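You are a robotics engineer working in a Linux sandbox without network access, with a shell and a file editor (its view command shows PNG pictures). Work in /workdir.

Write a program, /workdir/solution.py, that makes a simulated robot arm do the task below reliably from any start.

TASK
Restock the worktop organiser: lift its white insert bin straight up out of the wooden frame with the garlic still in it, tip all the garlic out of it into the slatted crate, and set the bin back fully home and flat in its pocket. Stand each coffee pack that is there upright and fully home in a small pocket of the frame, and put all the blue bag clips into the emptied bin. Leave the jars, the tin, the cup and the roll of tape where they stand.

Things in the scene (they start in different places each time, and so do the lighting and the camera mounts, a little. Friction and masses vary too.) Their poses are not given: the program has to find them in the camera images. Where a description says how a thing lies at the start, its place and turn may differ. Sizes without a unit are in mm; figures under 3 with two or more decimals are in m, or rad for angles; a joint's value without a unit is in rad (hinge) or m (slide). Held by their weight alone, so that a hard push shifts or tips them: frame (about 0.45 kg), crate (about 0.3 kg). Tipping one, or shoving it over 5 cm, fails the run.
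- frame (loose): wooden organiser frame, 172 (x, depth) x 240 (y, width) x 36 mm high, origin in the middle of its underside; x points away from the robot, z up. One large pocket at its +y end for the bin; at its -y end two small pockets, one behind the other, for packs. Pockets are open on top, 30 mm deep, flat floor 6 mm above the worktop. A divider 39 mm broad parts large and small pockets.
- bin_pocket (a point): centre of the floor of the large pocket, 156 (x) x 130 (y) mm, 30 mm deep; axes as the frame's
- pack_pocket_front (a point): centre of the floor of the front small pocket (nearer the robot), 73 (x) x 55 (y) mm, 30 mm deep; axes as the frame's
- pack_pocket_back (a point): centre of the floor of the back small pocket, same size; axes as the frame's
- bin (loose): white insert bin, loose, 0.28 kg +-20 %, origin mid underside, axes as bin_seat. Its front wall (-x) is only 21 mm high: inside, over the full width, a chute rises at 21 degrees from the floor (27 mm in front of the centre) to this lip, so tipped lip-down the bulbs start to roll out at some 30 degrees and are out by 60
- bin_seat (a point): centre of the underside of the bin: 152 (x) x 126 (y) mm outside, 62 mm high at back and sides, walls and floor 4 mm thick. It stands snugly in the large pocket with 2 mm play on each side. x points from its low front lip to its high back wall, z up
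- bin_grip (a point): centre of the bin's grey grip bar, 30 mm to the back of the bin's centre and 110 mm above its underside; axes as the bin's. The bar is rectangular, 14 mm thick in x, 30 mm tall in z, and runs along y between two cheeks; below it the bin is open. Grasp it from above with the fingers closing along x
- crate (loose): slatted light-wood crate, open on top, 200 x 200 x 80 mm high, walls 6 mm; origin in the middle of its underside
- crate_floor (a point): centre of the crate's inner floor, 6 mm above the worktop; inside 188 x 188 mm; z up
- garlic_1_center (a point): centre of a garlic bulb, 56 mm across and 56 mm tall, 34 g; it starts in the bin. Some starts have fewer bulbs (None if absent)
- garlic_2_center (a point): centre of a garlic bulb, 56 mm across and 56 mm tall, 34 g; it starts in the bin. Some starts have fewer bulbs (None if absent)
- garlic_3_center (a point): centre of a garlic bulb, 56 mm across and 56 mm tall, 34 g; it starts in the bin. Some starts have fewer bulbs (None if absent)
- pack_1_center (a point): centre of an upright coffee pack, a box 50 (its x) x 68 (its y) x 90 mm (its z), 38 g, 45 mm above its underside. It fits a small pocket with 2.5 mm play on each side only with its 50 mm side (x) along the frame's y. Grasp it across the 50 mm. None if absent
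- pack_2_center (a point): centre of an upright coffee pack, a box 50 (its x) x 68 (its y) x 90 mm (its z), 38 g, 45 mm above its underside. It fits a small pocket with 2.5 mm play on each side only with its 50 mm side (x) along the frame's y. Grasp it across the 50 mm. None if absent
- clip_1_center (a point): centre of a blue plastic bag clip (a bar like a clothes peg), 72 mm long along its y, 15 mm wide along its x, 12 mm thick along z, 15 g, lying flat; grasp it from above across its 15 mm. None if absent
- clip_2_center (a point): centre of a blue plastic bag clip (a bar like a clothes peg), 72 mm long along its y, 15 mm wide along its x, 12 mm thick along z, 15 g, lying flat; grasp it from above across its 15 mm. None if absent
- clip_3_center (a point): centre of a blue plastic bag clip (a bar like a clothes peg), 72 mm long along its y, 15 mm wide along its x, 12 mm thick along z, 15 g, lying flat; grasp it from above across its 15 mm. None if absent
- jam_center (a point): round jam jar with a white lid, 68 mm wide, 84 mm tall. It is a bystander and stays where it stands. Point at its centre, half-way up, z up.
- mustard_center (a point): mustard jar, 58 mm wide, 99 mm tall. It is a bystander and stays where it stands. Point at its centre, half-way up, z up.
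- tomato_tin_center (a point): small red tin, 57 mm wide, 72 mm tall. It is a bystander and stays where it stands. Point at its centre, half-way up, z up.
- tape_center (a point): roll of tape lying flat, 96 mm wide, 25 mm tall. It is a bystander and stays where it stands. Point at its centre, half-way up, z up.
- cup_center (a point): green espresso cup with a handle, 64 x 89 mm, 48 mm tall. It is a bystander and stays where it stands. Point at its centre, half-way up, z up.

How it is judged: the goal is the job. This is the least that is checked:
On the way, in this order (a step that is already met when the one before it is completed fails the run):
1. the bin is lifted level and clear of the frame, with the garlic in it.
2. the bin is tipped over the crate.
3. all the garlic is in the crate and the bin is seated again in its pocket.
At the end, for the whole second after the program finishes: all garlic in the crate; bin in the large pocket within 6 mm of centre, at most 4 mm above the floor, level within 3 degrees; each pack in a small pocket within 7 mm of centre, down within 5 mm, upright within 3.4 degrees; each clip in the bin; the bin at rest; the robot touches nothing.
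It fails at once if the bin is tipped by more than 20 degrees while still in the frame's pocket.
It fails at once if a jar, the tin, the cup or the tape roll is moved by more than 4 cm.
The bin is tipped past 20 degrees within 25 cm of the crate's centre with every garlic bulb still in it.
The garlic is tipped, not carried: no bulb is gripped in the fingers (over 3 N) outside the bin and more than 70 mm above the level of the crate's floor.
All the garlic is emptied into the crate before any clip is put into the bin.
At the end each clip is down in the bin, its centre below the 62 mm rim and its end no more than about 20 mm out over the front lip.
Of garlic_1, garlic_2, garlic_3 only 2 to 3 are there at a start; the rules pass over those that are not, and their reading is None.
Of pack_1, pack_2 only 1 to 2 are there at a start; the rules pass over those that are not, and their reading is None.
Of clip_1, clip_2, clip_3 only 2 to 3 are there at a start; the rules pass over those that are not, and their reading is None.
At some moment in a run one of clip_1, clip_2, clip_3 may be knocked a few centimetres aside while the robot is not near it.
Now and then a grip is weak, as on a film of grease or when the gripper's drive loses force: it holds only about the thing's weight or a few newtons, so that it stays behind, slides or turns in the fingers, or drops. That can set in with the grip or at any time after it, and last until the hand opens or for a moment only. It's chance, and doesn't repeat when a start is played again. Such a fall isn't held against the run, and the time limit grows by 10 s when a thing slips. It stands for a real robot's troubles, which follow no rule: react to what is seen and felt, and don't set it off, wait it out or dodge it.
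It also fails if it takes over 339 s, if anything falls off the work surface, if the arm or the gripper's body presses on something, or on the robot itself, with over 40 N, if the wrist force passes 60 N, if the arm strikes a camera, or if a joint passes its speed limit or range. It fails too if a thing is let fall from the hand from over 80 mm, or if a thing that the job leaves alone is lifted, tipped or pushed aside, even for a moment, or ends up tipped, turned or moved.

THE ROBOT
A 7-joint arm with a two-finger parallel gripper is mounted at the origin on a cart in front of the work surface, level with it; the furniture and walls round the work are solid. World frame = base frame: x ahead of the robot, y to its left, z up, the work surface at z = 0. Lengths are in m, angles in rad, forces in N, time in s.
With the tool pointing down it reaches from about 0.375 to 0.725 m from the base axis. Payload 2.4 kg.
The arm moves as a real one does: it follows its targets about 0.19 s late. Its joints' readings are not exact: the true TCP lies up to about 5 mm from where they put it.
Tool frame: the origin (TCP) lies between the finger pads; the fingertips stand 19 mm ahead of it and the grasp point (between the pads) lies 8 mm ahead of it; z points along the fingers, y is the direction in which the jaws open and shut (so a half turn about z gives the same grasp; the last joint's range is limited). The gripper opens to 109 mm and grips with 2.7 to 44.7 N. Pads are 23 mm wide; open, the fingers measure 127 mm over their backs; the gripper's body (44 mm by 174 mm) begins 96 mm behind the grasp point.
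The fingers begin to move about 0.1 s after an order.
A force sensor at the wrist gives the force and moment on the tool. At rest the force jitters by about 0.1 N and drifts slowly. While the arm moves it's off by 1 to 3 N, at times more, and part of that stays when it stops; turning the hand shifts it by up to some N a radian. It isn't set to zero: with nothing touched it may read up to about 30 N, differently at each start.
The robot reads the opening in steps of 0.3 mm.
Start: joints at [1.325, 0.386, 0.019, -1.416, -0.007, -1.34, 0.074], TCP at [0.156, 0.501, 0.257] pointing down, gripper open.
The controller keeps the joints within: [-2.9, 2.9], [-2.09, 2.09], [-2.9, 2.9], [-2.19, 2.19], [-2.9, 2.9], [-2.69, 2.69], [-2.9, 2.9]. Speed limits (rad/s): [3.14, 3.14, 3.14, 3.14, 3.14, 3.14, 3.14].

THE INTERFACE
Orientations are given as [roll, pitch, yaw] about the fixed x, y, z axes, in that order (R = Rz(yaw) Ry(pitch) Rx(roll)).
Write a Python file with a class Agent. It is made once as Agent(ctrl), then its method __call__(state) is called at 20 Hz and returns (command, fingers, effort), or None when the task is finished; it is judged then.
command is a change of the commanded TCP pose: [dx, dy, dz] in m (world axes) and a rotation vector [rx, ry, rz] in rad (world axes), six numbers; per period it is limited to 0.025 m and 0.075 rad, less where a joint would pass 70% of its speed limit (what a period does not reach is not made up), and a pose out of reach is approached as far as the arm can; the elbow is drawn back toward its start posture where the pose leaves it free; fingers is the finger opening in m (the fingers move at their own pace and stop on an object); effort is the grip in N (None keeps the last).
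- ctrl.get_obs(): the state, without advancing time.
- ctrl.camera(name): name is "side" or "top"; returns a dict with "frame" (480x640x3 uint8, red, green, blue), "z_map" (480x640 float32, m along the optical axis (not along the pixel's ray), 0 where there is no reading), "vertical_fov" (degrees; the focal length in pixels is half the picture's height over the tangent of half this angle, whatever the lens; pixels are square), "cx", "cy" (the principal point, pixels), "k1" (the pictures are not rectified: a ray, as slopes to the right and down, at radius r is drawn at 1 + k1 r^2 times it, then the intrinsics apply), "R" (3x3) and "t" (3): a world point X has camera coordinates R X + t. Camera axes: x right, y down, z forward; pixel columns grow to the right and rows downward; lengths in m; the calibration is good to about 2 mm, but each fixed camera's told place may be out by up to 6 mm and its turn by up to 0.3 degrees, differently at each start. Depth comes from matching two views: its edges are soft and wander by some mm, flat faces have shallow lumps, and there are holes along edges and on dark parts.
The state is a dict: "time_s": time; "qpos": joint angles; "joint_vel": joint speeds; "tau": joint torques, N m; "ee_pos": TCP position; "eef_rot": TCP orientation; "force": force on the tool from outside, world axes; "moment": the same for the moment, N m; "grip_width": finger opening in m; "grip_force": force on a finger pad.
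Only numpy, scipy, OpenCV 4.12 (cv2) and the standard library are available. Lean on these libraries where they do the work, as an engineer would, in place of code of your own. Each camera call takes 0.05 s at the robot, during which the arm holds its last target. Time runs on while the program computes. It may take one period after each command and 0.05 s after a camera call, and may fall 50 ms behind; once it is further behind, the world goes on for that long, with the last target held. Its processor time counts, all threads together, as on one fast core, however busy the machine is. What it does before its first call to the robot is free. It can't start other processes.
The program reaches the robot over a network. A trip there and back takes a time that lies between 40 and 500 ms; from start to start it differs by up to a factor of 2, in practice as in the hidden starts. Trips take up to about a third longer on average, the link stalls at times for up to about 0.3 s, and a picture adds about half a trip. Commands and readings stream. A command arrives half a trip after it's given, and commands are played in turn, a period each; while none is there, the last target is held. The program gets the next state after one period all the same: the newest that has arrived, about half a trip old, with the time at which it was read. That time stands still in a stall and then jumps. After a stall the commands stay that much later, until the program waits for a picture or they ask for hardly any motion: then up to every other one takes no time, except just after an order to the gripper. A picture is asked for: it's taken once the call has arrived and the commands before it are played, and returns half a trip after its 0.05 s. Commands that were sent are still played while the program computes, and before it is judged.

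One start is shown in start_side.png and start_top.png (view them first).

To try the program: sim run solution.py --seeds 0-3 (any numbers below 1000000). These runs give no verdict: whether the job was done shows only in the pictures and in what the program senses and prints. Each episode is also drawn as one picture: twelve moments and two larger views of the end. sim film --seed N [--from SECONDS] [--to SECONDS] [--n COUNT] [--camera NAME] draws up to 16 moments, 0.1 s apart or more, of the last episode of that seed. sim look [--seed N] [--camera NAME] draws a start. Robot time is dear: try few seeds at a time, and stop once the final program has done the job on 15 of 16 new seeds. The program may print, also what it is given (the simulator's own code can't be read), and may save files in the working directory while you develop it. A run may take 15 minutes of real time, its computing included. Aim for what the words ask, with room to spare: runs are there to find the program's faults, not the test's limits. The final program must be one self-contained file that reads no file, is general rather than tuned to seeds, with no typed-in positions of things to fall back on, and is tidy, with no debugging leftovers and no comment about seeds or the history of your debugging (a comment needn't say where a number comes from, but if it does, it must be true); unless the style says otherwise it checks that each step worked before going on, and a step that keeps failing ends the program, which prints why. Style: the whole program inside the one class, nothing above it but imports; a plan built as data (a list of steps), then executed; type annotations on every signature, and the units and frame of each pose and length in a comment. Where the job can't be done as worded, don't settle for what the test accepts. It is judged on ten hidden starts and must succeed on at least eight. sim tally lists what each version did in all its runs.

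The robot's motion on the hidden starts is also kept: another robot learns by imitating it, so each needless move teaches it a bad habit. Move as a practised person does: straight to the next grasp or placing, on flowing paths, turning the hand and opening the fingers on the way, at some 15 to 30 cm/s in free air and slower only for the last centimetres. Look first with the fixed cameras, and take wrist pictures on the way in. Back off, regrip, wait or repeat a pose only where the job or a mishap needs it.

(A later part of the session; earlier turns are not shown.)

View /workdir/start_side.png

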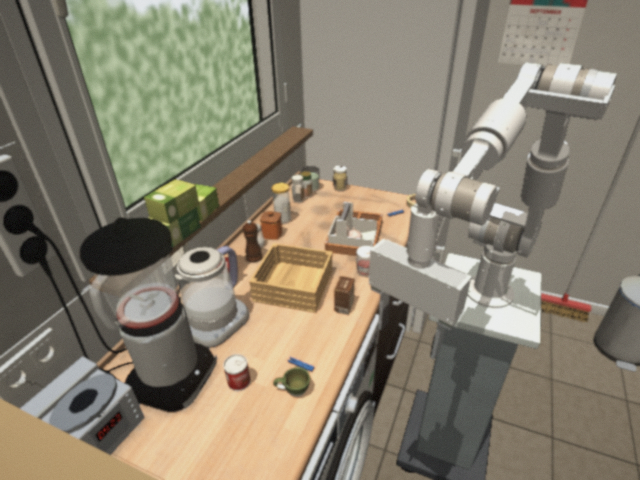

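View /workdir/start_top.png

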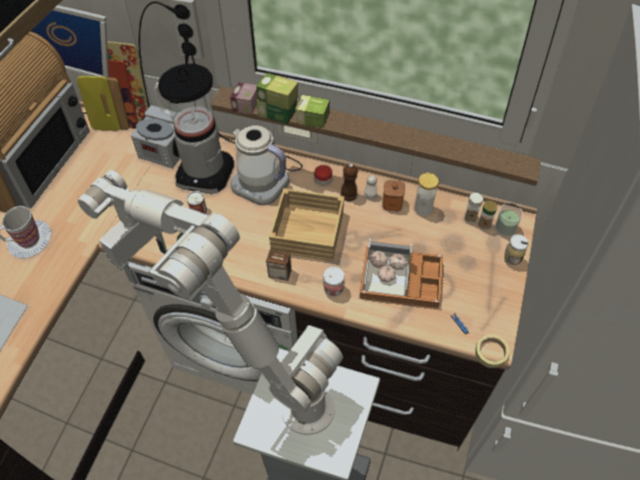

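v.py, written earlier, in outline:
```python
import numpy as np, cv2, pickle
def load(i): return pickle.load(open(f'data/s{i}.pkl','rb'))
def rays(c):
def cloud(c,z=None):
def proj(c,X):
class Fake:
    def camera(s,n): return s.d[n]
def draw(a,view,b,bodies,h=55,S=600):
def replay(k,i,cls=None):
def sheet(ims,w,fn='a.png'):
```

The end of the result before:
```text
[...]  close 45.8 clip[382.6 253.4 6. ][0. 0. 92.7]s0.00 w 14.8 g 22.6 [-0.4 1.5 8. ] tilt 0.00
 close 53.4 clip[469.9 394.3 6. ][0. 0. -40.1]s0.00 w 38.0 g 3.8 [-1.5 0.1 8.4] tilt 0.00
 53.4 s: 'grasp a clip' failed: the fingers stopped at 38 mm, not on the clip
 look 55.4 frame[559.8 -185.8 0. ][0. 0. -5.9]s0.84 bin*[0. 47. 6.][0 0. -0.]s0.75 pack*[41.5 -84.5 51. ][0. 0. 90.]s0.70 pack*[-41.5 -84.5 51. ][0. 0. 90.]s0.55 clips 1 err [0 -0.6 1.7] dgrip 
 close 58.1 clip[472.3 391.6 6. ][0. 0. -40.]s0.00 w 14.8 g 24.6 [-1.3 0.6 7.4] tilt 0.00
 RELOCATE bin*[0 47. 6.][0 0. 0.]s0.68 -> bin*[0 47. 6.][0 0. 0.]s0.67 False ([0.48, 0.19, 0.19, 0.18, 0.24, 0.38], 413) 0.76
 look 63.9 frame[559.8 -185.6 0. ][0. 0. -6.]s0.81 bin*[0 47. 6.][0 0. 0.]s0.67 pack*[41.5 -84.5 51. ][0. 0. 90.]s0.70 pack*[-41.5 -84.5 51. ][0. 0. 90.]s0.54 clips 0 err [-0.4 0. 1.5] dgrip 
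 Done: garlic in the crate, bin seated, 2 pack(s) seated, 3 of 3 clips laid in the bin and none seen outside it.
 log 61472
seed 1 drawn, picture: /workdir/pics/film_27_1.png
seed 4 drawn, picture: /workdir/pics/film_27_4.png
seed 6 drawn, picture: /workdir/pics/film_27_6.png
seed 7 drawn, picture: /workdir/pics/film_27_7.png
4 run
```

```bash
cd /workdir; python3 - <<'E'
from v import *
trace(85740,5.6,7.0,2);print();trace(85740,16.2,18.2,2);print();trace(52522,5.6,6.8,2);print();trace(52522,13.2,14.6,2);print();trace(52522,18,19,2);print();trace(62270,32.5,34.8,2);print();trace(61472,52.6,53.6,2)
ims=[]
for k,i in((85740,0),(85740,2),(52522,2),(52522,4),(62270,4),(85740,5)):
    a=replay(k,i);list(a._look(False));B=a._others()
    for v in a.views: v.image=(255*(v.image/220)**.7).clip(0,255)
    b=a.held or a.bin
    ims+=[draw(a,v,b,B,42 if b is a.bin else 30,500) for v in a.views]
sheet(ims,4)
E
```

View /workdir/a.png

```text
5.60 [628.7 184.6 111.4] [628.5 184.7 110.8] [-0.6 -0.3  0.2] [-0.01 -0.01  0.1 ] 48.5 0.0 0.0 40
5.68 [628.7 184.7 111.2] [628.5 184.7 110.8] [-0.2 -0.2  0.5] [-0.01 -0.02  0.1 ] 38.8 0.0 0.0 40
5.79 [628.6 184.7 111. ] [628.5 184.7 110.8] [-0.6 -0.3  0.3] [-0.01 -0.01  0.1 ] 23.2 0.0 0.0 40
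5.90 [628.3 184.7 110.9] [628.5 184.7 110.8] [-0.2 -0.1  0.3] [-0.02 -0.03  0.13] 13.8 40.0 0.0 40
5.99 [628.3 184.6 110.8] [628.5 184.7 110.9] [-0.3  0.2  0.9] [ 0.01 -0.02  0.14] 13.8 40.0 0.0 40
6.10 [628.3 184.6 110.8] [628.5 184.7 112.7] [-0.2  0.1  2.3] [ 0.01 -0.02  0.16] 13.8 40.0 0.0 40
6.17 [628.3 184.6 110.8] [628.5 184.7 118.7] [-0.2 -0.   3. ] [ 0.01 -0.02  0.15] 13.8 40.0 0.0 40
6.30 [628.3 184.6 110.8] [628.5 184.7 129.7] [-0.5  0.1  4.1] [0.   0.02 0.15] 13.8 40.0 0.0 40
6.39 [628.3 184.6 110.9] [628.5 184.6 146.6] [-0.2 -0.3  2.3] [-0.04 -0.05  0.17] 13.8 40.0 0.0 40
6.50 [626.5 184.2 112.3] [628.5 184.6 169.6] [-0.3  0.4 -5.7] [ 0.03 -0.2   0.17] 13.8 40.0 0.0 40
6.60 [626.8 184.2 122.3] [628.5 184.4 196.6] [-0.3 -1.2 -5.1] [-0.01 -0.09  0.12] 13.8 40.0 0.0 40
6.69 [627.5 184.5 136.6] [628.2 179.7 220. ] [ 0.2  0.2 -4.2] [-0.01 -0.11  0.1 ] 13.8 40.0 0.0 40
6.79 [627.8 184.6 156.6] [627.2 165.4 233.6] [ 0.3 -0.4 -2.7] [ 0.01 -0.06  0.12] 13.8 40.0 0.0 40
6.88 [628.2 184.7 178.5] [625.6 141.6 237.6] [-0.1 -0.9 -4.1] [ 0.01 -0.08  0.1 ] 13.8 40.0 0.0 40
6.99 [627.7 183.8 204. ] [623.8 113.8 237.7] [-0.6  0.1 -2.2] [ 0.03 -0.09  0.1 ] 13.8 40.0 0.0 40

16.27 [628.8 185.  180.3] [628.2 185.5 167.2] [ 0.  -0.4 -2.8] [-0.04 -0.07  0.11] 14.0 12.0 0.0 12
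16.37 [629.8 184.4 179.2] [628.1 185.6 161.2] [-0.5 -0.2 -2.5] [-0.02 -0.04  0.12] 14.0 12.0 0.0 12
16.47 [630.5 183.7 175.8] [628.1 185.6 156.1] [ 0.3  0.3 -2.6] [-0.01 -0.07  0.12] 14.0 12.0 0.0 12
16.57 [629.9 183.1 169.5] [628.1 185.6 151.1] [ 0.7 -0.1 -3.1] [ 0.01 -0.05  0.11] 14.0 12.0 0.0 12
16.67 [629.2 183.7 163.4] [628.1 185.6 146.1] [ 0.4 -0.3 -2.6] [ 0.   -0.05  0.12] 14.0 12.0 0.0 12
16.76 [628.7 184.9 158.4] [628.1 185.6 141.2] [-0.3 -0.4 -3.1] [ 0.01 -0.06  0.1 ] 14.0 12.0 0.0 12
16.84 [628.4 185.8 154.1] [628.1 185.6 136.2] [-0.3  0.2 -2.6] [-0.01 -0.05  0.1 ] 14.0 12.0 0.0 12
16.96 [627.9 186.9 148.3] [628.1 185.6 131.2] [-0.5  0.1 -2. ] [ 0.   -0.08  0.12] 14.0 12.0 0.0 12
17.04 [627.7 187.6 144.5] [628.1 185.6 126.2] [-0.7 -0.9 -3. ] [-0.01 -0.08  0.1 ] 14.0 12.0 0.0 12
17.05 [627.7 187.6 144.1] [628.1 185.6 121.2] [-0.6 -0.5 -2.5] [-0.   -0.07  0.12] 14.0 12.0 0.0 12
17.26 [628.3 183.3 135.6] [628.1 185.6 116.3] [-1.3 -0.   1.1] [-0.01  0.09  0.18] 14.0 12.0 0.0 12
17.37 [628.9 179.8 132.7] [628.1 185.6 112.7] [-1.9 -1.9  2.3] [-0.24  0.18  0.18] 14.0 12.0 0.0 12
17.46 [629.9 179.5 130.4] [628.1 185.6 110.9] [-1.2 -3.   3.6] [-0.46  0.14  0.16] 14.0 12.0 0.0 12
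17.57 [629.8 181.3 125.6] [628.1 185.6 112.3] [ 0.7 -2.8  2.1] [-0.41 -0.01  0.18] 14.0 12.0 0.0 12
17.64 [629.4 182.7 123. ] [628.1 185.6 121.1] [-2.7 -3.  13.2] [-0.65  0.39  0.16] 13.8 12.0 0.0 12
17.75 [629.6 182.9 122.4] [628.  185.7 140.3] [-5.9 -3.4 24.5] [-0.69  1.27  0.15] 13.8 12.0 0.0 12
17.87 [629.7 183.9 119.7] [628.  185.7 166.2] [-5.8 -2.9 24.2] [-0.59  1.2   0.13] 13.8 12.0 0.0 12
17.97 [629.7 184.  119.2] [628.  185.7 187.1] [-5.4 -2.6 24.2] [-0.58  1.06  0.12] 13.8 12.0 0.0 12
18.06 [629.4 184.1 119.5] [628.  185.8 197.7] [-0.  -2.1  7.5] [-0.48 -0.03  0.11] 13.8 12.0 0.0 12
18.17 [625.8 187.9 124.2] [628.  185.8 199.9] [-0.6 -2.8 -5. ] [-0.23 -0.25  0.22] 13.8 12.1 0.0 12

5.62 [542.7 -44.  111.3] [542.7 -43.9 111.6] [0.  0.6 0.3] [-0.   -0.02  0.07] 20.9 0.0 0.0 40
5.72 [542.5 -43.9 111.1] [542.7 -43.9 111.6] [-0.   0.6  2.5] [ 0.03 -0.04  0.06] 13.8 40.0 0.0 40
5.81 [542.4 -44.  111.1] [542.7 -43.9 112.1] [-0.2  0.5  4.6] [ 0.02 -0.04  0.05] 13.8 40.0 0.0 40
5.90 [542.4 -44.  111.1] [542.7 -43.9 115.9] [-0.   0.6  4.8] [ 0.01 -0.04  0.02] 13.8 40.0 0.0 40
6.02 [542.5 -44.  111.1] [542.7 -43.9 124.2] [0.  0.6 3.3] [-0.   -0.04  0.02] 13.8 40.0 0.0 40
6.12 [542.5 -43.9 111.2] [542.6 -43.9 138.1] [ 0.1  0.4 -3.6] [-0.05 -0.04  0.07] 13.8 40.0 0.0 40
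6.21 [541.5 -43.5 112.7] [542.6 -44.  158.1] [ 0.3  0.8 -3.9] [-0.   -0.14  0.06] 13.8 40.0 0.0 40
6.32 [540.7 -43.5 120.2] [542.9 -43.3 182.5] [-0.2  0.5 -5.1] [-0.02 -0.08  0.06] 13.8 40.0 0.0 40
6.42 [541.6 -43.8 133.3] [545.7 -38.5 202.5] [ 0.6  1.  -3.9] [-0.01 -0.11  0.06] 13.8 40.0 0.0 40
6.51 [541.9 -43.7 149.5] [551.9 -27.6 212.3] [ 0.7 -0.1 -4.6] [-0.01 -0.08  0.06] 13.8 40.0 0.0 40
6.62 [542.8 -43.4 172.5] [560.8 -12.1 214.6] [-0.1  1.1 -4.3] [-0.02 -0.07  0.07] 13.8 40.0 0.0 40
6.71 [544.8 -41.4 190.1] [570.3   4.3 215.3] [-1.7 -2.8 -1.3] [-0.17 -0.05  0.08] 13.8 40.0 0.0 40

13.22 [542.6 -45.1 176.9] [539.4 -42.7 159.2] [ 1.1  0.  -1.6] [-0.01 -0.09  0.07] 14.0 12.0 0.0 12
13.32 [541.3 -44.1 172. ] [539.4 -42.7 154.2] [ 0.9  1.3 -2.5] [ 0.01 -0.08  0.06] 14.0 12.0 0.0 12
13.42 [540.2 -43.1 166.4] [539.4 -42.7 149.2] [-0.   0.1 -2.9] [ 0.01 -0.07  0.07] 14.0 12.0 0.0 12
13.50 [539.8 -42.4 161.8] [539.4 -42.7 144.2] [-0.2  0.6 -2.4] [ 0.01 -0.08  0.05] 14.0 12.0 0.0 12
13.61 [539.7 -41.8 156.2] [539.4 -42.7 139.2] [ 0.5 -0.  -2.8] [ 0.01 -0.09  0.07] 14.0 12.0 0.0 12
13.72 [539.6 -41.4 151.1] [539.4 -42.7 134.2] [-0.2  0.4 -3.1] [-0.   -0.08  0.06] 14.0 12.0 0.0 12
13.82 [539.6 -41.4 146.5] [539.4 -42.7 129.2] [ 1.1 -0.2 -3.3] [-0.   -0.09  0.05] 14.0 12.0 0.0 12
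13.90 [539.6 -41.5 142.4] [539.4 -42.7 124.2] [ 0.4  0.6 -2.7] [-0.   -0.07  0.07] 14.0 12.0 0.0 12
14.01 [540.6 -44.  138.3] [539.4 -42.7 119.2] [ 1.5 -1.4  2.4] [-0.16 -0.15  0.1 ] 14.0 12.0 0.0 12
14.12 [540.6 -49.8 132.9] [539.4 -42.7 114.7] [ 2.4 -2.5  3.2] [-0.42 -0.41  0.12] 14.0 12.0 0.0 12
14.22 [539.5 -48.8 127.8] [539.4 -42.7 116.1] [ 0.9 -2.9  3.5] [-0.45 -0.13  0.14] 14.0 12.0 0.0 12
14.32 [539.  -46.3 123.2] [539.4 -42.7 124.9] [-0.  -2.3 15.7] [-0.64 -0.03  0.07] 14.0 12.0 0.0 12
14.42 [539.2 -46.2 122.4] [539.5 -42.7 144.1] [-4.2 -0.9 24.6] [-0.32  0.83  0.06] 13.8 12.0 0.0 12
14.52 [539.2 -46.2 122. ] [539.5 -42.7 169.6] [-3.3 -1.  22.7] [-0.38  0.67  0.06] 13.8 12.0 0.0 12

18.04 [532.5 -31.6 173.6] [532.  -31.7 152.8] [ 0.4  1.1 -2.6] [ 0.28 -0.03  0.06] 13.8 12.0 0.0 12
18.14 [532.3 -31.7 167.7] [532.  -31.7 147.8] [ 0.7  0.5 -2.6] [ 0.29 -0.02  0.06] 13.8 12.0 0.0 12
18.24 [532.1 -31.7 161.9] [532.  -31.7 142.8] [ 0.8  1.  -1.9] [ 0.3  -0.03  0.06] 13.8 12.0 0.0 12
18.34 [532.1 -31.7 156.6] [532.  -31.7 137.8] [ 0.8  1.  -2.1] [ 0.3  -0.03  0.06] 13.8 12.0 0.0 12
18.43 [532.1 -31.6 152.3] [532.  -31.7 132.8] [ 0.1  0.7 -2.3] [ 0.3  -0.02  0.07] 13.8 12.0 0.0 12
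18.52 [532.1 -31.5 147.7] [532.  -31.7 127.8] [ 0.2  0.9 -1.9] [ 0.29 -0.03  0.06] 13.8 12.0 0.0 12
18.64 [532.  -31.5 141.4] [532.  -31.7 122.8] [ 0.6  0.3 -1.9] [ 0.29 -0.03  0.06] 13.8 12.0 0.0 12
18.74 [532.7 -31.9 137.1] [532.  -31.7 117.8] [1.  0.  1.2] [ 0.16 -0.    0.1 ] 14.0 12.1 0.0 12
18.84 [534.3 -31.7 133.3] [532.  -31.7 115.4] [2.9 1.9 5.6] [-0.02 -0.12  0.18] 14.8 12.0 0.0 12

32.76 [564.2 109.  148.9] [564.2 109.  148.3] [ 0.3  1.1 -0.7] [-0.01 -0.05  0.06] 49.7 19.9 0.0 6
32.87 [564.2 109.  148.9] [564.  109.4 145. ] [-0.1  0.9 -0.7] [-0.   -0.03  0.07] 49.7 6.0 0.0 6
32.97 [564.2 109.  148.8] [563.6 109.8 139.2] [-0.2  0.8 -0.5] [-0.01 -0.05  0.07] 49.7 6.0 0.0 6
33.07 [563.4 108.9 147.4] [563.4 110.1 132.9] [-0.2  0.5 -0.2] [-0.02 -0.05  0.07] 49.7 6.0 0.0 6
33.17 [562.4 109.1 144.6] [563.3 110.1 127.6] [ 0.5  1.3 -0.3] [-0.02 -0.05  0.07] 49.7 6.0 0.0 6
33.26 [563.1 110.  140.6] [563.3 110.2 122.6] [0.5 0.1 0.1] [-0.02 -0.06  0.07] 49.7 6.0 0.0 6
33.37 [563.3 110.5 134.8] [563.3 110.2 117.6] [ 0.7  0.7 -0.4] [-0.   -0.05  0.07] 49.7 6.0 0.0 6
33.47 [564.5 110.6 130.3] [563.3 110.2 112.6] [ 0.3  0.8 -0.3] [ 0.   -0.1   0.07] 49.7 6.0 0.0 6
33.57 [564.7 110.2 125.4] [563.4 110.2 107.6] [ 0.   1.5 -0.5] [-0.02 -0.08  0.06] 49.7 6.0 0.0 6
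33.67 [564.3 109.7 120.1] [563.4 110.2 102.6] [0.6 0.7 0.4] [-0.02 -0.09  0.08] 49.7 6.0 0.0 6
33.77 [564.1 109.7 114.9] [563.4 110.2  97.6] [0.9 1.4 0.6] [-0.01 -0.07  0.07] 49.7 6.0 0.0 6
33.84 [563.9 109.8 111.1] [563.4 110.2  92.6] [ 1.2  1.5 -0.5] [-0.01 -0.08  0.07] 49.7 6.0 0.0 6
33.84 [563.9 109.8 111.1] [563.4 110.2  87.6] [ 1.2  1.5 -0.5] [-0.01 -0.08  0.07] 49.7 6.0 0.0 6
34.07 [566.1 108.8 102.3] [563.4 110.2  83.3] [3.2 0.5 5.5] [-0.06 -0.53  0.08] 49.7 6.0 0.0 6
34.15 [566.5 108.7 100.9] [563.4 110.2  84.7] [3.5 0.3 5.9] [-0.07 -0.61  0.08] 49.7 6.0 0.0 6
34.27 [566.7 108.7  99.1] [563.4 110.2  93.5] [3.5 0.6 6.1] [-0.04 -0.55  0.06] 49.7 6.0 0.0 6
34.37 [566.5 108.9  95.4] [563.3 110.2 112.7] [3.2 0.3 4.8] [ 0.02 -0.56  0.03] 49.7 6.0 0.0 6
34.47 [566.3 109.1  90.9] [563.3 110.1 139.3] [2.5 0.7 4.9] [ 0.01 -0.6   0.  ] 49.7 6.0 0.0 6
34.56 [565.8 109.5  87.5] [563.2 110.1 166.6] [3.2 0.  4.6] [ 0.04 -0.58 -0.  ] 49.7 6.0 0.0 6
34.66 [564.2 110.1  86.4] [563.2 110.1 187.6] [3.4 0.3 3. ] [ 0.05 -0.6   0.  ] 49.7 6.0 0.0 6
34.74 [560.4 109.8  88. ] [563.2 110.1 198.4] [-0.1  0.8 -1.8] [-0.01 -0.06  0.09] 49.7 6.0 0.0 6

52.67 [469.9 393.8  77.4] [469.9 393.9  31.4] [ 0.4 -0.2  0.4] [-0.   -0.01 -0.06] 38.0 0.0 0.038 20
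52.77 [470.  393.9  68.9] [469.9 393.9  23.5] [-0.3 -0.4 -0.6] [-0.   -0.   -0.07] 38.0 0.0 0.038 20
52.87 [470.  393.9  55.2] [469.8 393.9  20.3] [ 1.   0.3 -0.2] [ 0.01 -0.01 -0.06] 38.0 0.0 0.038 20
52.95 [469.8 393.8  42.9] [469.8 393.9  20. ] [ 0.7 -0.6  0. ] [-0.   -0.01 -0.06] 38.0 0.0 0.038 20
53.05 [469.6 393.6  31.4] [469.8 393.9  20. ] [ 0.5  0.2 -1.6] [-0.   -0.01 -0.05] 38.0 0.0 0.038 20
53.17 [469.8 393.7  24.2] [469.8 393.9  20. ] [-0.4 -0.  -0.6] [ 0.01 -0.01 -0.05] 38.0 0.0 0.0 20
53.26 [469.9 393.7  22.3] [469.8 393.9  20. ] [-0.4  0.1  4. ] [ 0.08  0.03 -0.07] 38.0 2.0 0.0 20
53.36 [469.9 393.7  22.3] [469.8 393.9  20.1] [-1.   0.1  7.5] [ 0.08  0.21 -0.1 ] 38.0 3.8 0.049995 20
53.45 [470.  393.9  22.2] [469.8 393.9  24.5] [-1.5  0.   8.1] [ 0.13  0.23 -0.05] 32.1 4.1 0.049995 20
53.57 [470.  394.1  22.2] [469.8 393.9  38.5] [-1.   0.5  8.8] [ 0.17  0.16 -0.06] 16.1 4.2 0.049995 20
```

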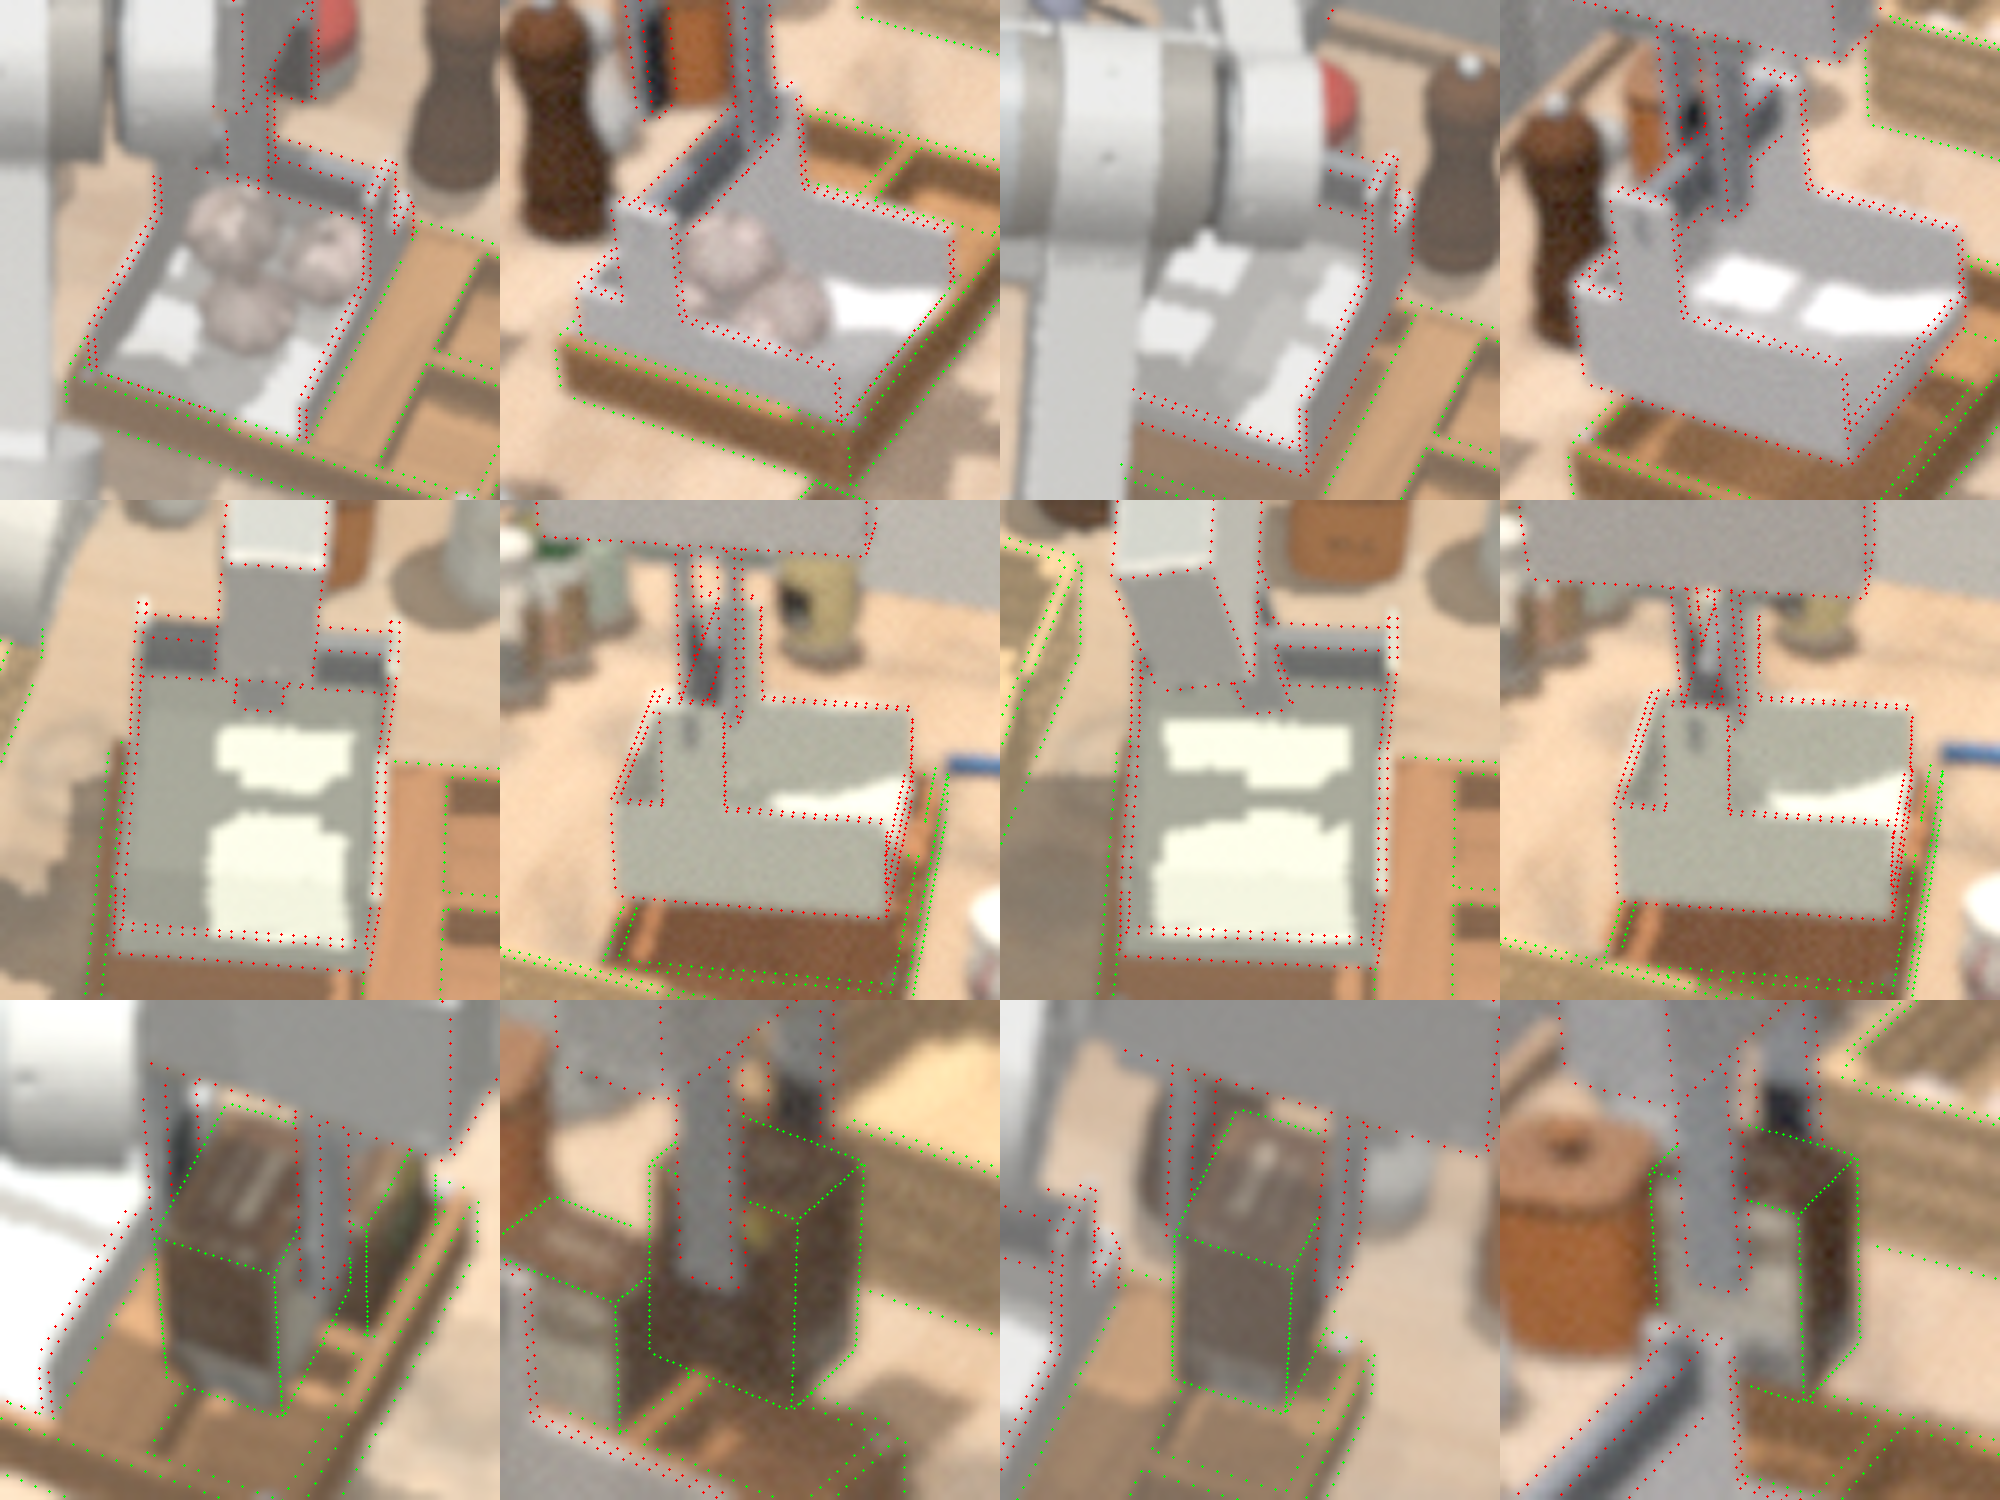

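```bash
cd /workdir; cat > t10.py <<'E'
from v import *
import glob,sys
np.set_printoptions(precision=1,linewidth=200)
for fn in sorted(glob.glob('data/run_?????.pkl')):
    log=pickle.load(open(fn,'rb'))[0]
    for i in range(1,len(log)-34):
        if log[i][3]<13 and log[i-1][3]>13:
            L=log[i:i+34:2];P=np.array([l[0]['ee_pos'] for l in L])*1000;E=P[:,:2]-L[10][1][:2,3]*1000;k=np.argmin(abs(P[:,2]-P[0,2]+40))
            print(fn[9:14],log[i][3],'x',E[:k+1,0],'\n         y',E[:k+1,1])
        if log[i][2]==0 and log[i-1][2]==.038: print('   clip',log[i][1][2,3]*1000//.1/10,np.array([l[0]['ee_pos'][2]*1000 for l in log[i:i+9]]),np.array([l[0]['force'][2]-log[i-3][0]['force'][2] for l in log[i:i+9]]))
log=pickle.load(open('data/run_85740.pkl','rb'))[0];L=[l[0] for l in log if 14<l[0]['time_s']<17.1]
for s in L[::2]:print(s['time_s'],(s['qpos']-L[-1]['qpos'])*1000,s['tau'])
E
python3 t10.py
```

```text
51900 12 x [-0.  -0.8 -0.6 -0.5 -0.   1.3  0.8  0.5  0.3  0.3  0.2  0.1] 
         y [-1.5 -0.3 -0.3 -0.4 -0.2  0.3  0.3  0.2  0.1  0.1  0.1  0. ]
51900 6 x [1.5 0.9 0.9 0.9 0.9 0.8 0.5 0.2 0.2 0.1 0.1 0.1] 
         y [-2.1 -1.3 -1.3 -1.2 -1.2 -1.2 -0.6 -0.4 -0.2 -0.1 -0.1  0.1]
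51900 6 x [1.1 0.8 0.7 0.8 1.3 1.8 1.4 0.8 0.6 0.3 0.2 0.1 0.1] 
         y [-1.2 -0.7 -0.8 -0.8 -0.6 -0.4  0.   0.1  0.1  0.1  0.1  0.  -0. ]
52522 12 x [3.6 3.7 3.8 3.9 3.9 2.6 1.3 0.5 0.3 0.3 0.3 0.2] 
         y [-6.1 -3.  -3.1 -3.1 -2.9 -1.9 -0.8 -0.   0.7  1.2  1.4  1.2]
57909 12 x [1.  1.1 1.2 1.1 1.7 1.8 1.  0.5 0.3 0.3 0.2 0.2] 
         y [-2.2  0.1  0.   0.  -0.  -0.1  0.  -0.  -0.  -0.  -0.  -0. ]
57909 6 x [-1.6 -1.6 -1.5 -1.5 -1.3 -0.8 -0.1  0.   0.2  0.2  0.3  0.2  0.2] 
         y [ 0.5  0.4  0.4  0.4  0.3  0.2  0.1 -0.  -0.1 -0.1 -0.2 -0.1 -0.1]
60273 12 x [-0.1 -0.9 -0.8 -0.7 -0.6  0.4  1.   0.7  0.4  0.3  0.2  0.2] 
         y [-1.7 -0.6 -0.5 -0.6 -0.6 -0.1  0.3  0.2  0.1  0.1  0.1  0. ]
60273 6 x [1.3 1.1 1.  1.1 1.  0.8 0.5 0.3 0.  0.  0.1 0.1 0.1] 
         y [-2.1 -1.6 -1.6 -1.6 -1.3 -0.6 -0.1  0.1  0.2  0.1  0.1  0.   0. ]
61472 12 x [-0.3 -0.3 -0.2 -0.3  0.3  1.5  1.1  0.8  0.5  0.4  0.3  0.2  0.2] 
         y [ 0.3  1.5  1.5  1.5  1.3  0.8  0.3  0.2  0.   0.  -0.  -0.1 -0. ]
61472 6 x [-0.6  0.1  0.1  0.2  0.4  1.3  0.9  0.6  0.4  0.3  0.2  0.2  0.1] 
         y [ 1.1 -0.8 -0.9 -0.8 -0.9 -1.1 -0.7 -0.3 -0.1 -0.1 -0.1 -0.1 -0.1]
61472 6 x [-1.3 -1.5 -1.5 -1.5 -1.4 -1.1 -0.8 -0.3 -0.   0.1  0.2  0.2  0.2] 
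         y [-0.5 -0.7 -0.7 -0.7 -0.7 -0.6 -0.5 -0.3 -0.1 -0.   0.1 -0.  -0. ]
   clip 20.6 [30.3 25.6 23.9 22.4 21.7 21.4 21.3 21.3 21.3] [-0.9 -1.4 -1.1 -1.3 -0.8  1.5  0.5  1.  -0.7]
   clip 20.4 [27.8 25.1 23.3 22.5 21.7 21.5 21.4 21.4 21.4] [1.2 0.7 1.1 1.3 1.4 6.  6.1 7.5 7.8]
   clip 19.9 [26.6 24.2 22.8 22.3 22.2 22.3 22.2 22.2 22.2] [-0.1 -0.6 -0.3  3.9  7.2  7.5  8.4  8.1  8.6]
   clip 20.2 [37.5 31.5 27.6 24.9 23.  22.3 22.3 22.3 22.2] [-1.4 -1.2 -1.4 -1.5 -1.6  2.   3.5  5.6  5.9]
62270 12 x [ 0.9 -0.1  0.1  0.2  0.7  1.6  1.   0.6  0.3  0.2  0.2  0.1] 
         y [-1.8 -0.9 -0.9 -0.9 -0.6 -0.2 -0.   0.1  0.2  0.1  0.  -0. ]
62270 6 x [3.2 2.6 2.6 2.6 2.3 1.6 0.9 0.4 0.2 0.2 0.1 0.1] 
         y [-1.6 -1.  -1.1 -1.2 -1.1 -0.9 -0.9 -0.8 -0.7 -0.4 -0.3 -0.1]
62270 6 x [ 1.6  0.9  0.9  0.7 -0.6 -0.8  0.2  0.3  1.5  1.2  0.8  0.6  0.5] 
         y [-2.  -1.2 -1.2 -1.2 -1.2 -0.7  0.3  0.5  0.4 -0.1 -0.6 -0.4 -0.3]
62270 6 x [-1.3 -0.1 -0.2 -0.2 -0.1 -0.1 -0.2 -0.3 -0.2 -0.2 -0.4 -0.2 -0.1] 
         y [ 1.4  0.4  0.3  0.3  0.2  0.1  0.  -0.  -0.1 -0.1 -0.1 -0.1 -0.1]
   clip 22.1 [27.5 25.5 24.2 23.6 23.1 22.9 22.7 22.5 22.5] [-0.9 -0.5 -0.3 -0.2 -0.2 -0.1 -0.2 -0.3  0.1]
   clip 22.1 [31.  28.2 26.3 24.8 24.2 23.6 23.2 23.  22.8] [ 0.2 -0.5 -0.6  0.6  0.2  0.2  0.9  1.   1.1]
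63198 12 x [-1.4 -1.1 -0.9 -0.8 -0.8  0.9  0.8  0.6  0.4  0.3  0.2  0.2  0.2] 
         y [-1.7  0.3  0.3  0.1 -0.1 -0.8 -0.5 -0.3 -0.2 -0.1 -0.1 -0.  -0. ]
63198 6 x [0.4 0.9 0.7 0.4 0.3 0.4 0.4 0.2 0.1 0.1 0.1 0.1 0.1] 
         y [ 0.9 -0.5 -0.4 -0.3 -0.2 -0.2 -0.2 -0.1 -0.1 -0.1 -0.1 -0.  -0.1]
63198 6 x [ 0.2 -0.  -0.  -0.   0.1  0.3  0.5  0.4  0.3  0.2  0.2  0.2  0.1] 
         y [0.8 0.9 0.9 0.7 0.6 0.7 1.  0.8 0.4 0.2 0.1 0.1 0.1]
85740 12 x [ 1.4  0.4  0.6  0.7  1.7  2.4  1.8  1.2  0.7  0.3 -0.2 -0.4 -0.4] 
         y [-3.1  0.2  0.2 -0.6 -1.2 -1.9 -2.5 -2.  -0.8  0.2  1.3  1.9  2. ]
85740 6 x [ 0.2 -0.3 -0.3 -0.2 -0.6 -1.5 -1.1 -0.7  1.   1.1  0.8  0.5  0.4] 
         y [-1.1 -0.5 -0.5 -0.5 -0.3  0.5  1.   0.7  0.4 -0.  -0.3 -0.5 -0.4]
85740 6 x [0.9 0.4 0.4 0.5 0.4 0.4 0.2 0.1 0.1 0.1 0.1 0.1] 
         y [ 2.1  0.   0.1  0.1  0.1  0.1  0.  -0.  -0.  -0.  -0.  -0. ]
   clip 21.3 [27.4 24.8 23.3 22.6 22.1 21.9 21.7 21.7 21.7] [-0.2  0.6  1.1  1.1  1.2  1.3  2.   3.5  4.1]
14.0167 [-324.6 -144.4   19.5    9.8   11.4 -153.2  265.2] [  1.4 -28.3   0.4   9.2  -0.8  -0.4  -0.1]
14.1 [-294.9 -144.3   34.3   10.6    3.3 -156.9  239.1] [  1.3 -21.6   0.5  12.   -0.8  -0.2  -0. ]
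14.2167 [-252.7 -139.7   55.1   21.5   -9.2 -164.   199.3] [  1.3 -20.9   0.5  11.5  -0.8  -0.3  -0.1]
14.3167 [-216.4 -130.7   72.9   37.1  -20.5 -172.8  166.6] [  1.3 -21.4   0.6  11.5  -0.8  -0.2  -0.1]
14.4167 [-180.2 -118.4   90.6   58.3  -32.8 -184.2  133. ] [  1.4 -21.6   0.7  11.4  -0.8  -0.2  -0.1]
14.5 [-149.8 -105.9  104.8   79.1  -43.4 -194.3  104.5] [  1.2 -21.6   0.7  11.2  -0.8  -0.3  -0. ]
14.5917 [-117.1  -90.8  117.8   98.1  -53.2 -199.6   75.4] [ -0.8 -21.4  -0.3  10.7  -1.   -0.2  -0.1]
14.5917 [-117.1  -90.8  117.8   98.1  -53.2 -199.6   75.4] [ -0.8 -21.4  -0.3  10.7  -1.   -0.2  -0.1]
14.5917 [-117.1  -90.8  117.8   98.1  -53.2 -199.6   75.4] [ -0.8 -21.4  -0.3  10.7  -1.   -0.2  -0.1]
14.9083 [ -63.   -44.5  111.8   66.   -60.6 -122.1   32.2] [  1.  -25.2  -0.7   8.5  -0.2   0.1  -0. ]
15.0083 [ -59.   -39.4  105.1   55.1  -57.6 -104.8   28.6] [  1.2 -23.7  -0.7   7.8  -0.2   0.1   0. ]
15.1167 [-54.7 -35.5  96.   47.8 -52.9 -93.1  26.4] [  1.3 -24.2  -0.7   8.   -0.2   0.2  -0.1]
15.2083 [-50.7 -33.6  87.7  45.9 -48.4 -88.3  24. ] [  1.4 -23.8  -0.6   7.8  -0.2   0.1  -0.1]
16.0667 [-29.3 -29.3  54.4  50.5 -25.6 -83.9  10.3] [  0.1 -23.7  -0.9  11.3  -0.1   0.1  -0. ]
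16.1667 [-29.3 -29.2  54.   50.8 -25.3 -83.6   9.5] [  0.3 -23.3  -1.1  11.1  -0.1   0.   -0. ]
16.2667 [-28.7 -28.8  50.9  50.9 -23.6 -83.1   8.7] [  1.3 -23.4  -0.8  10.9  -0.    0.1  -0.1]
16.3667 [-27.2 -27.1  45.2  50.9 -20.7 -78.9   7.1] [  1.4 -23.3  -0.9   7.6  -0.1   0.2  -0. ]
16.4667 [-24.9 -24.2  38.2  46.5 -17.6 -69.7   6.8] [  1.4 -23.1  -1.    7.5  -0.1   0.2  -0. ]
16.5667 [-22.1 -19.6  30.8  37.1 -14.3 -57.5   6.5] [  1.4 -23.8  -1.    7.7  -0.1   0.2  -0.1]
16.6667 [-17.5 -15.1  23.5  27.9 -11.  -44.6   5.1] [  1.4 -23.9  -1.    7.7  -0.2   0.2  -0.1]
16.7583 [-12.8 -11.3  17.5  20.5  -8.2 -33.2   5. ] [  1.3 -23.9  -1.1   7.6  -0.1   0.1  -0.1]
16.8417 [ -8.8  -8.   12.2  14.1  -5.7 -23.2   3.6] [  1.3 -23.9  -1.2   7.6  -0.1   0.1  -0. ]
16.9583 [-3.6 -3.4  5.1  5.8 -2.3 -9.9  1.4] [  1.3 -24.2  -1.3   7.6  -0.2   0.2  -0. ]
17.0417 [-0.4 -0.3  0.5  0.6 -0.2 -0.9  0.2] [  1.4 -23.8  -1.2   7.5  -0.1   0.1  -0. ]
17.05 [0. 0. 0. 0. 0. 0. 0.] [  1.3 -23.9  -1.3   7.5  -0.1   0.2  -0.1]
```

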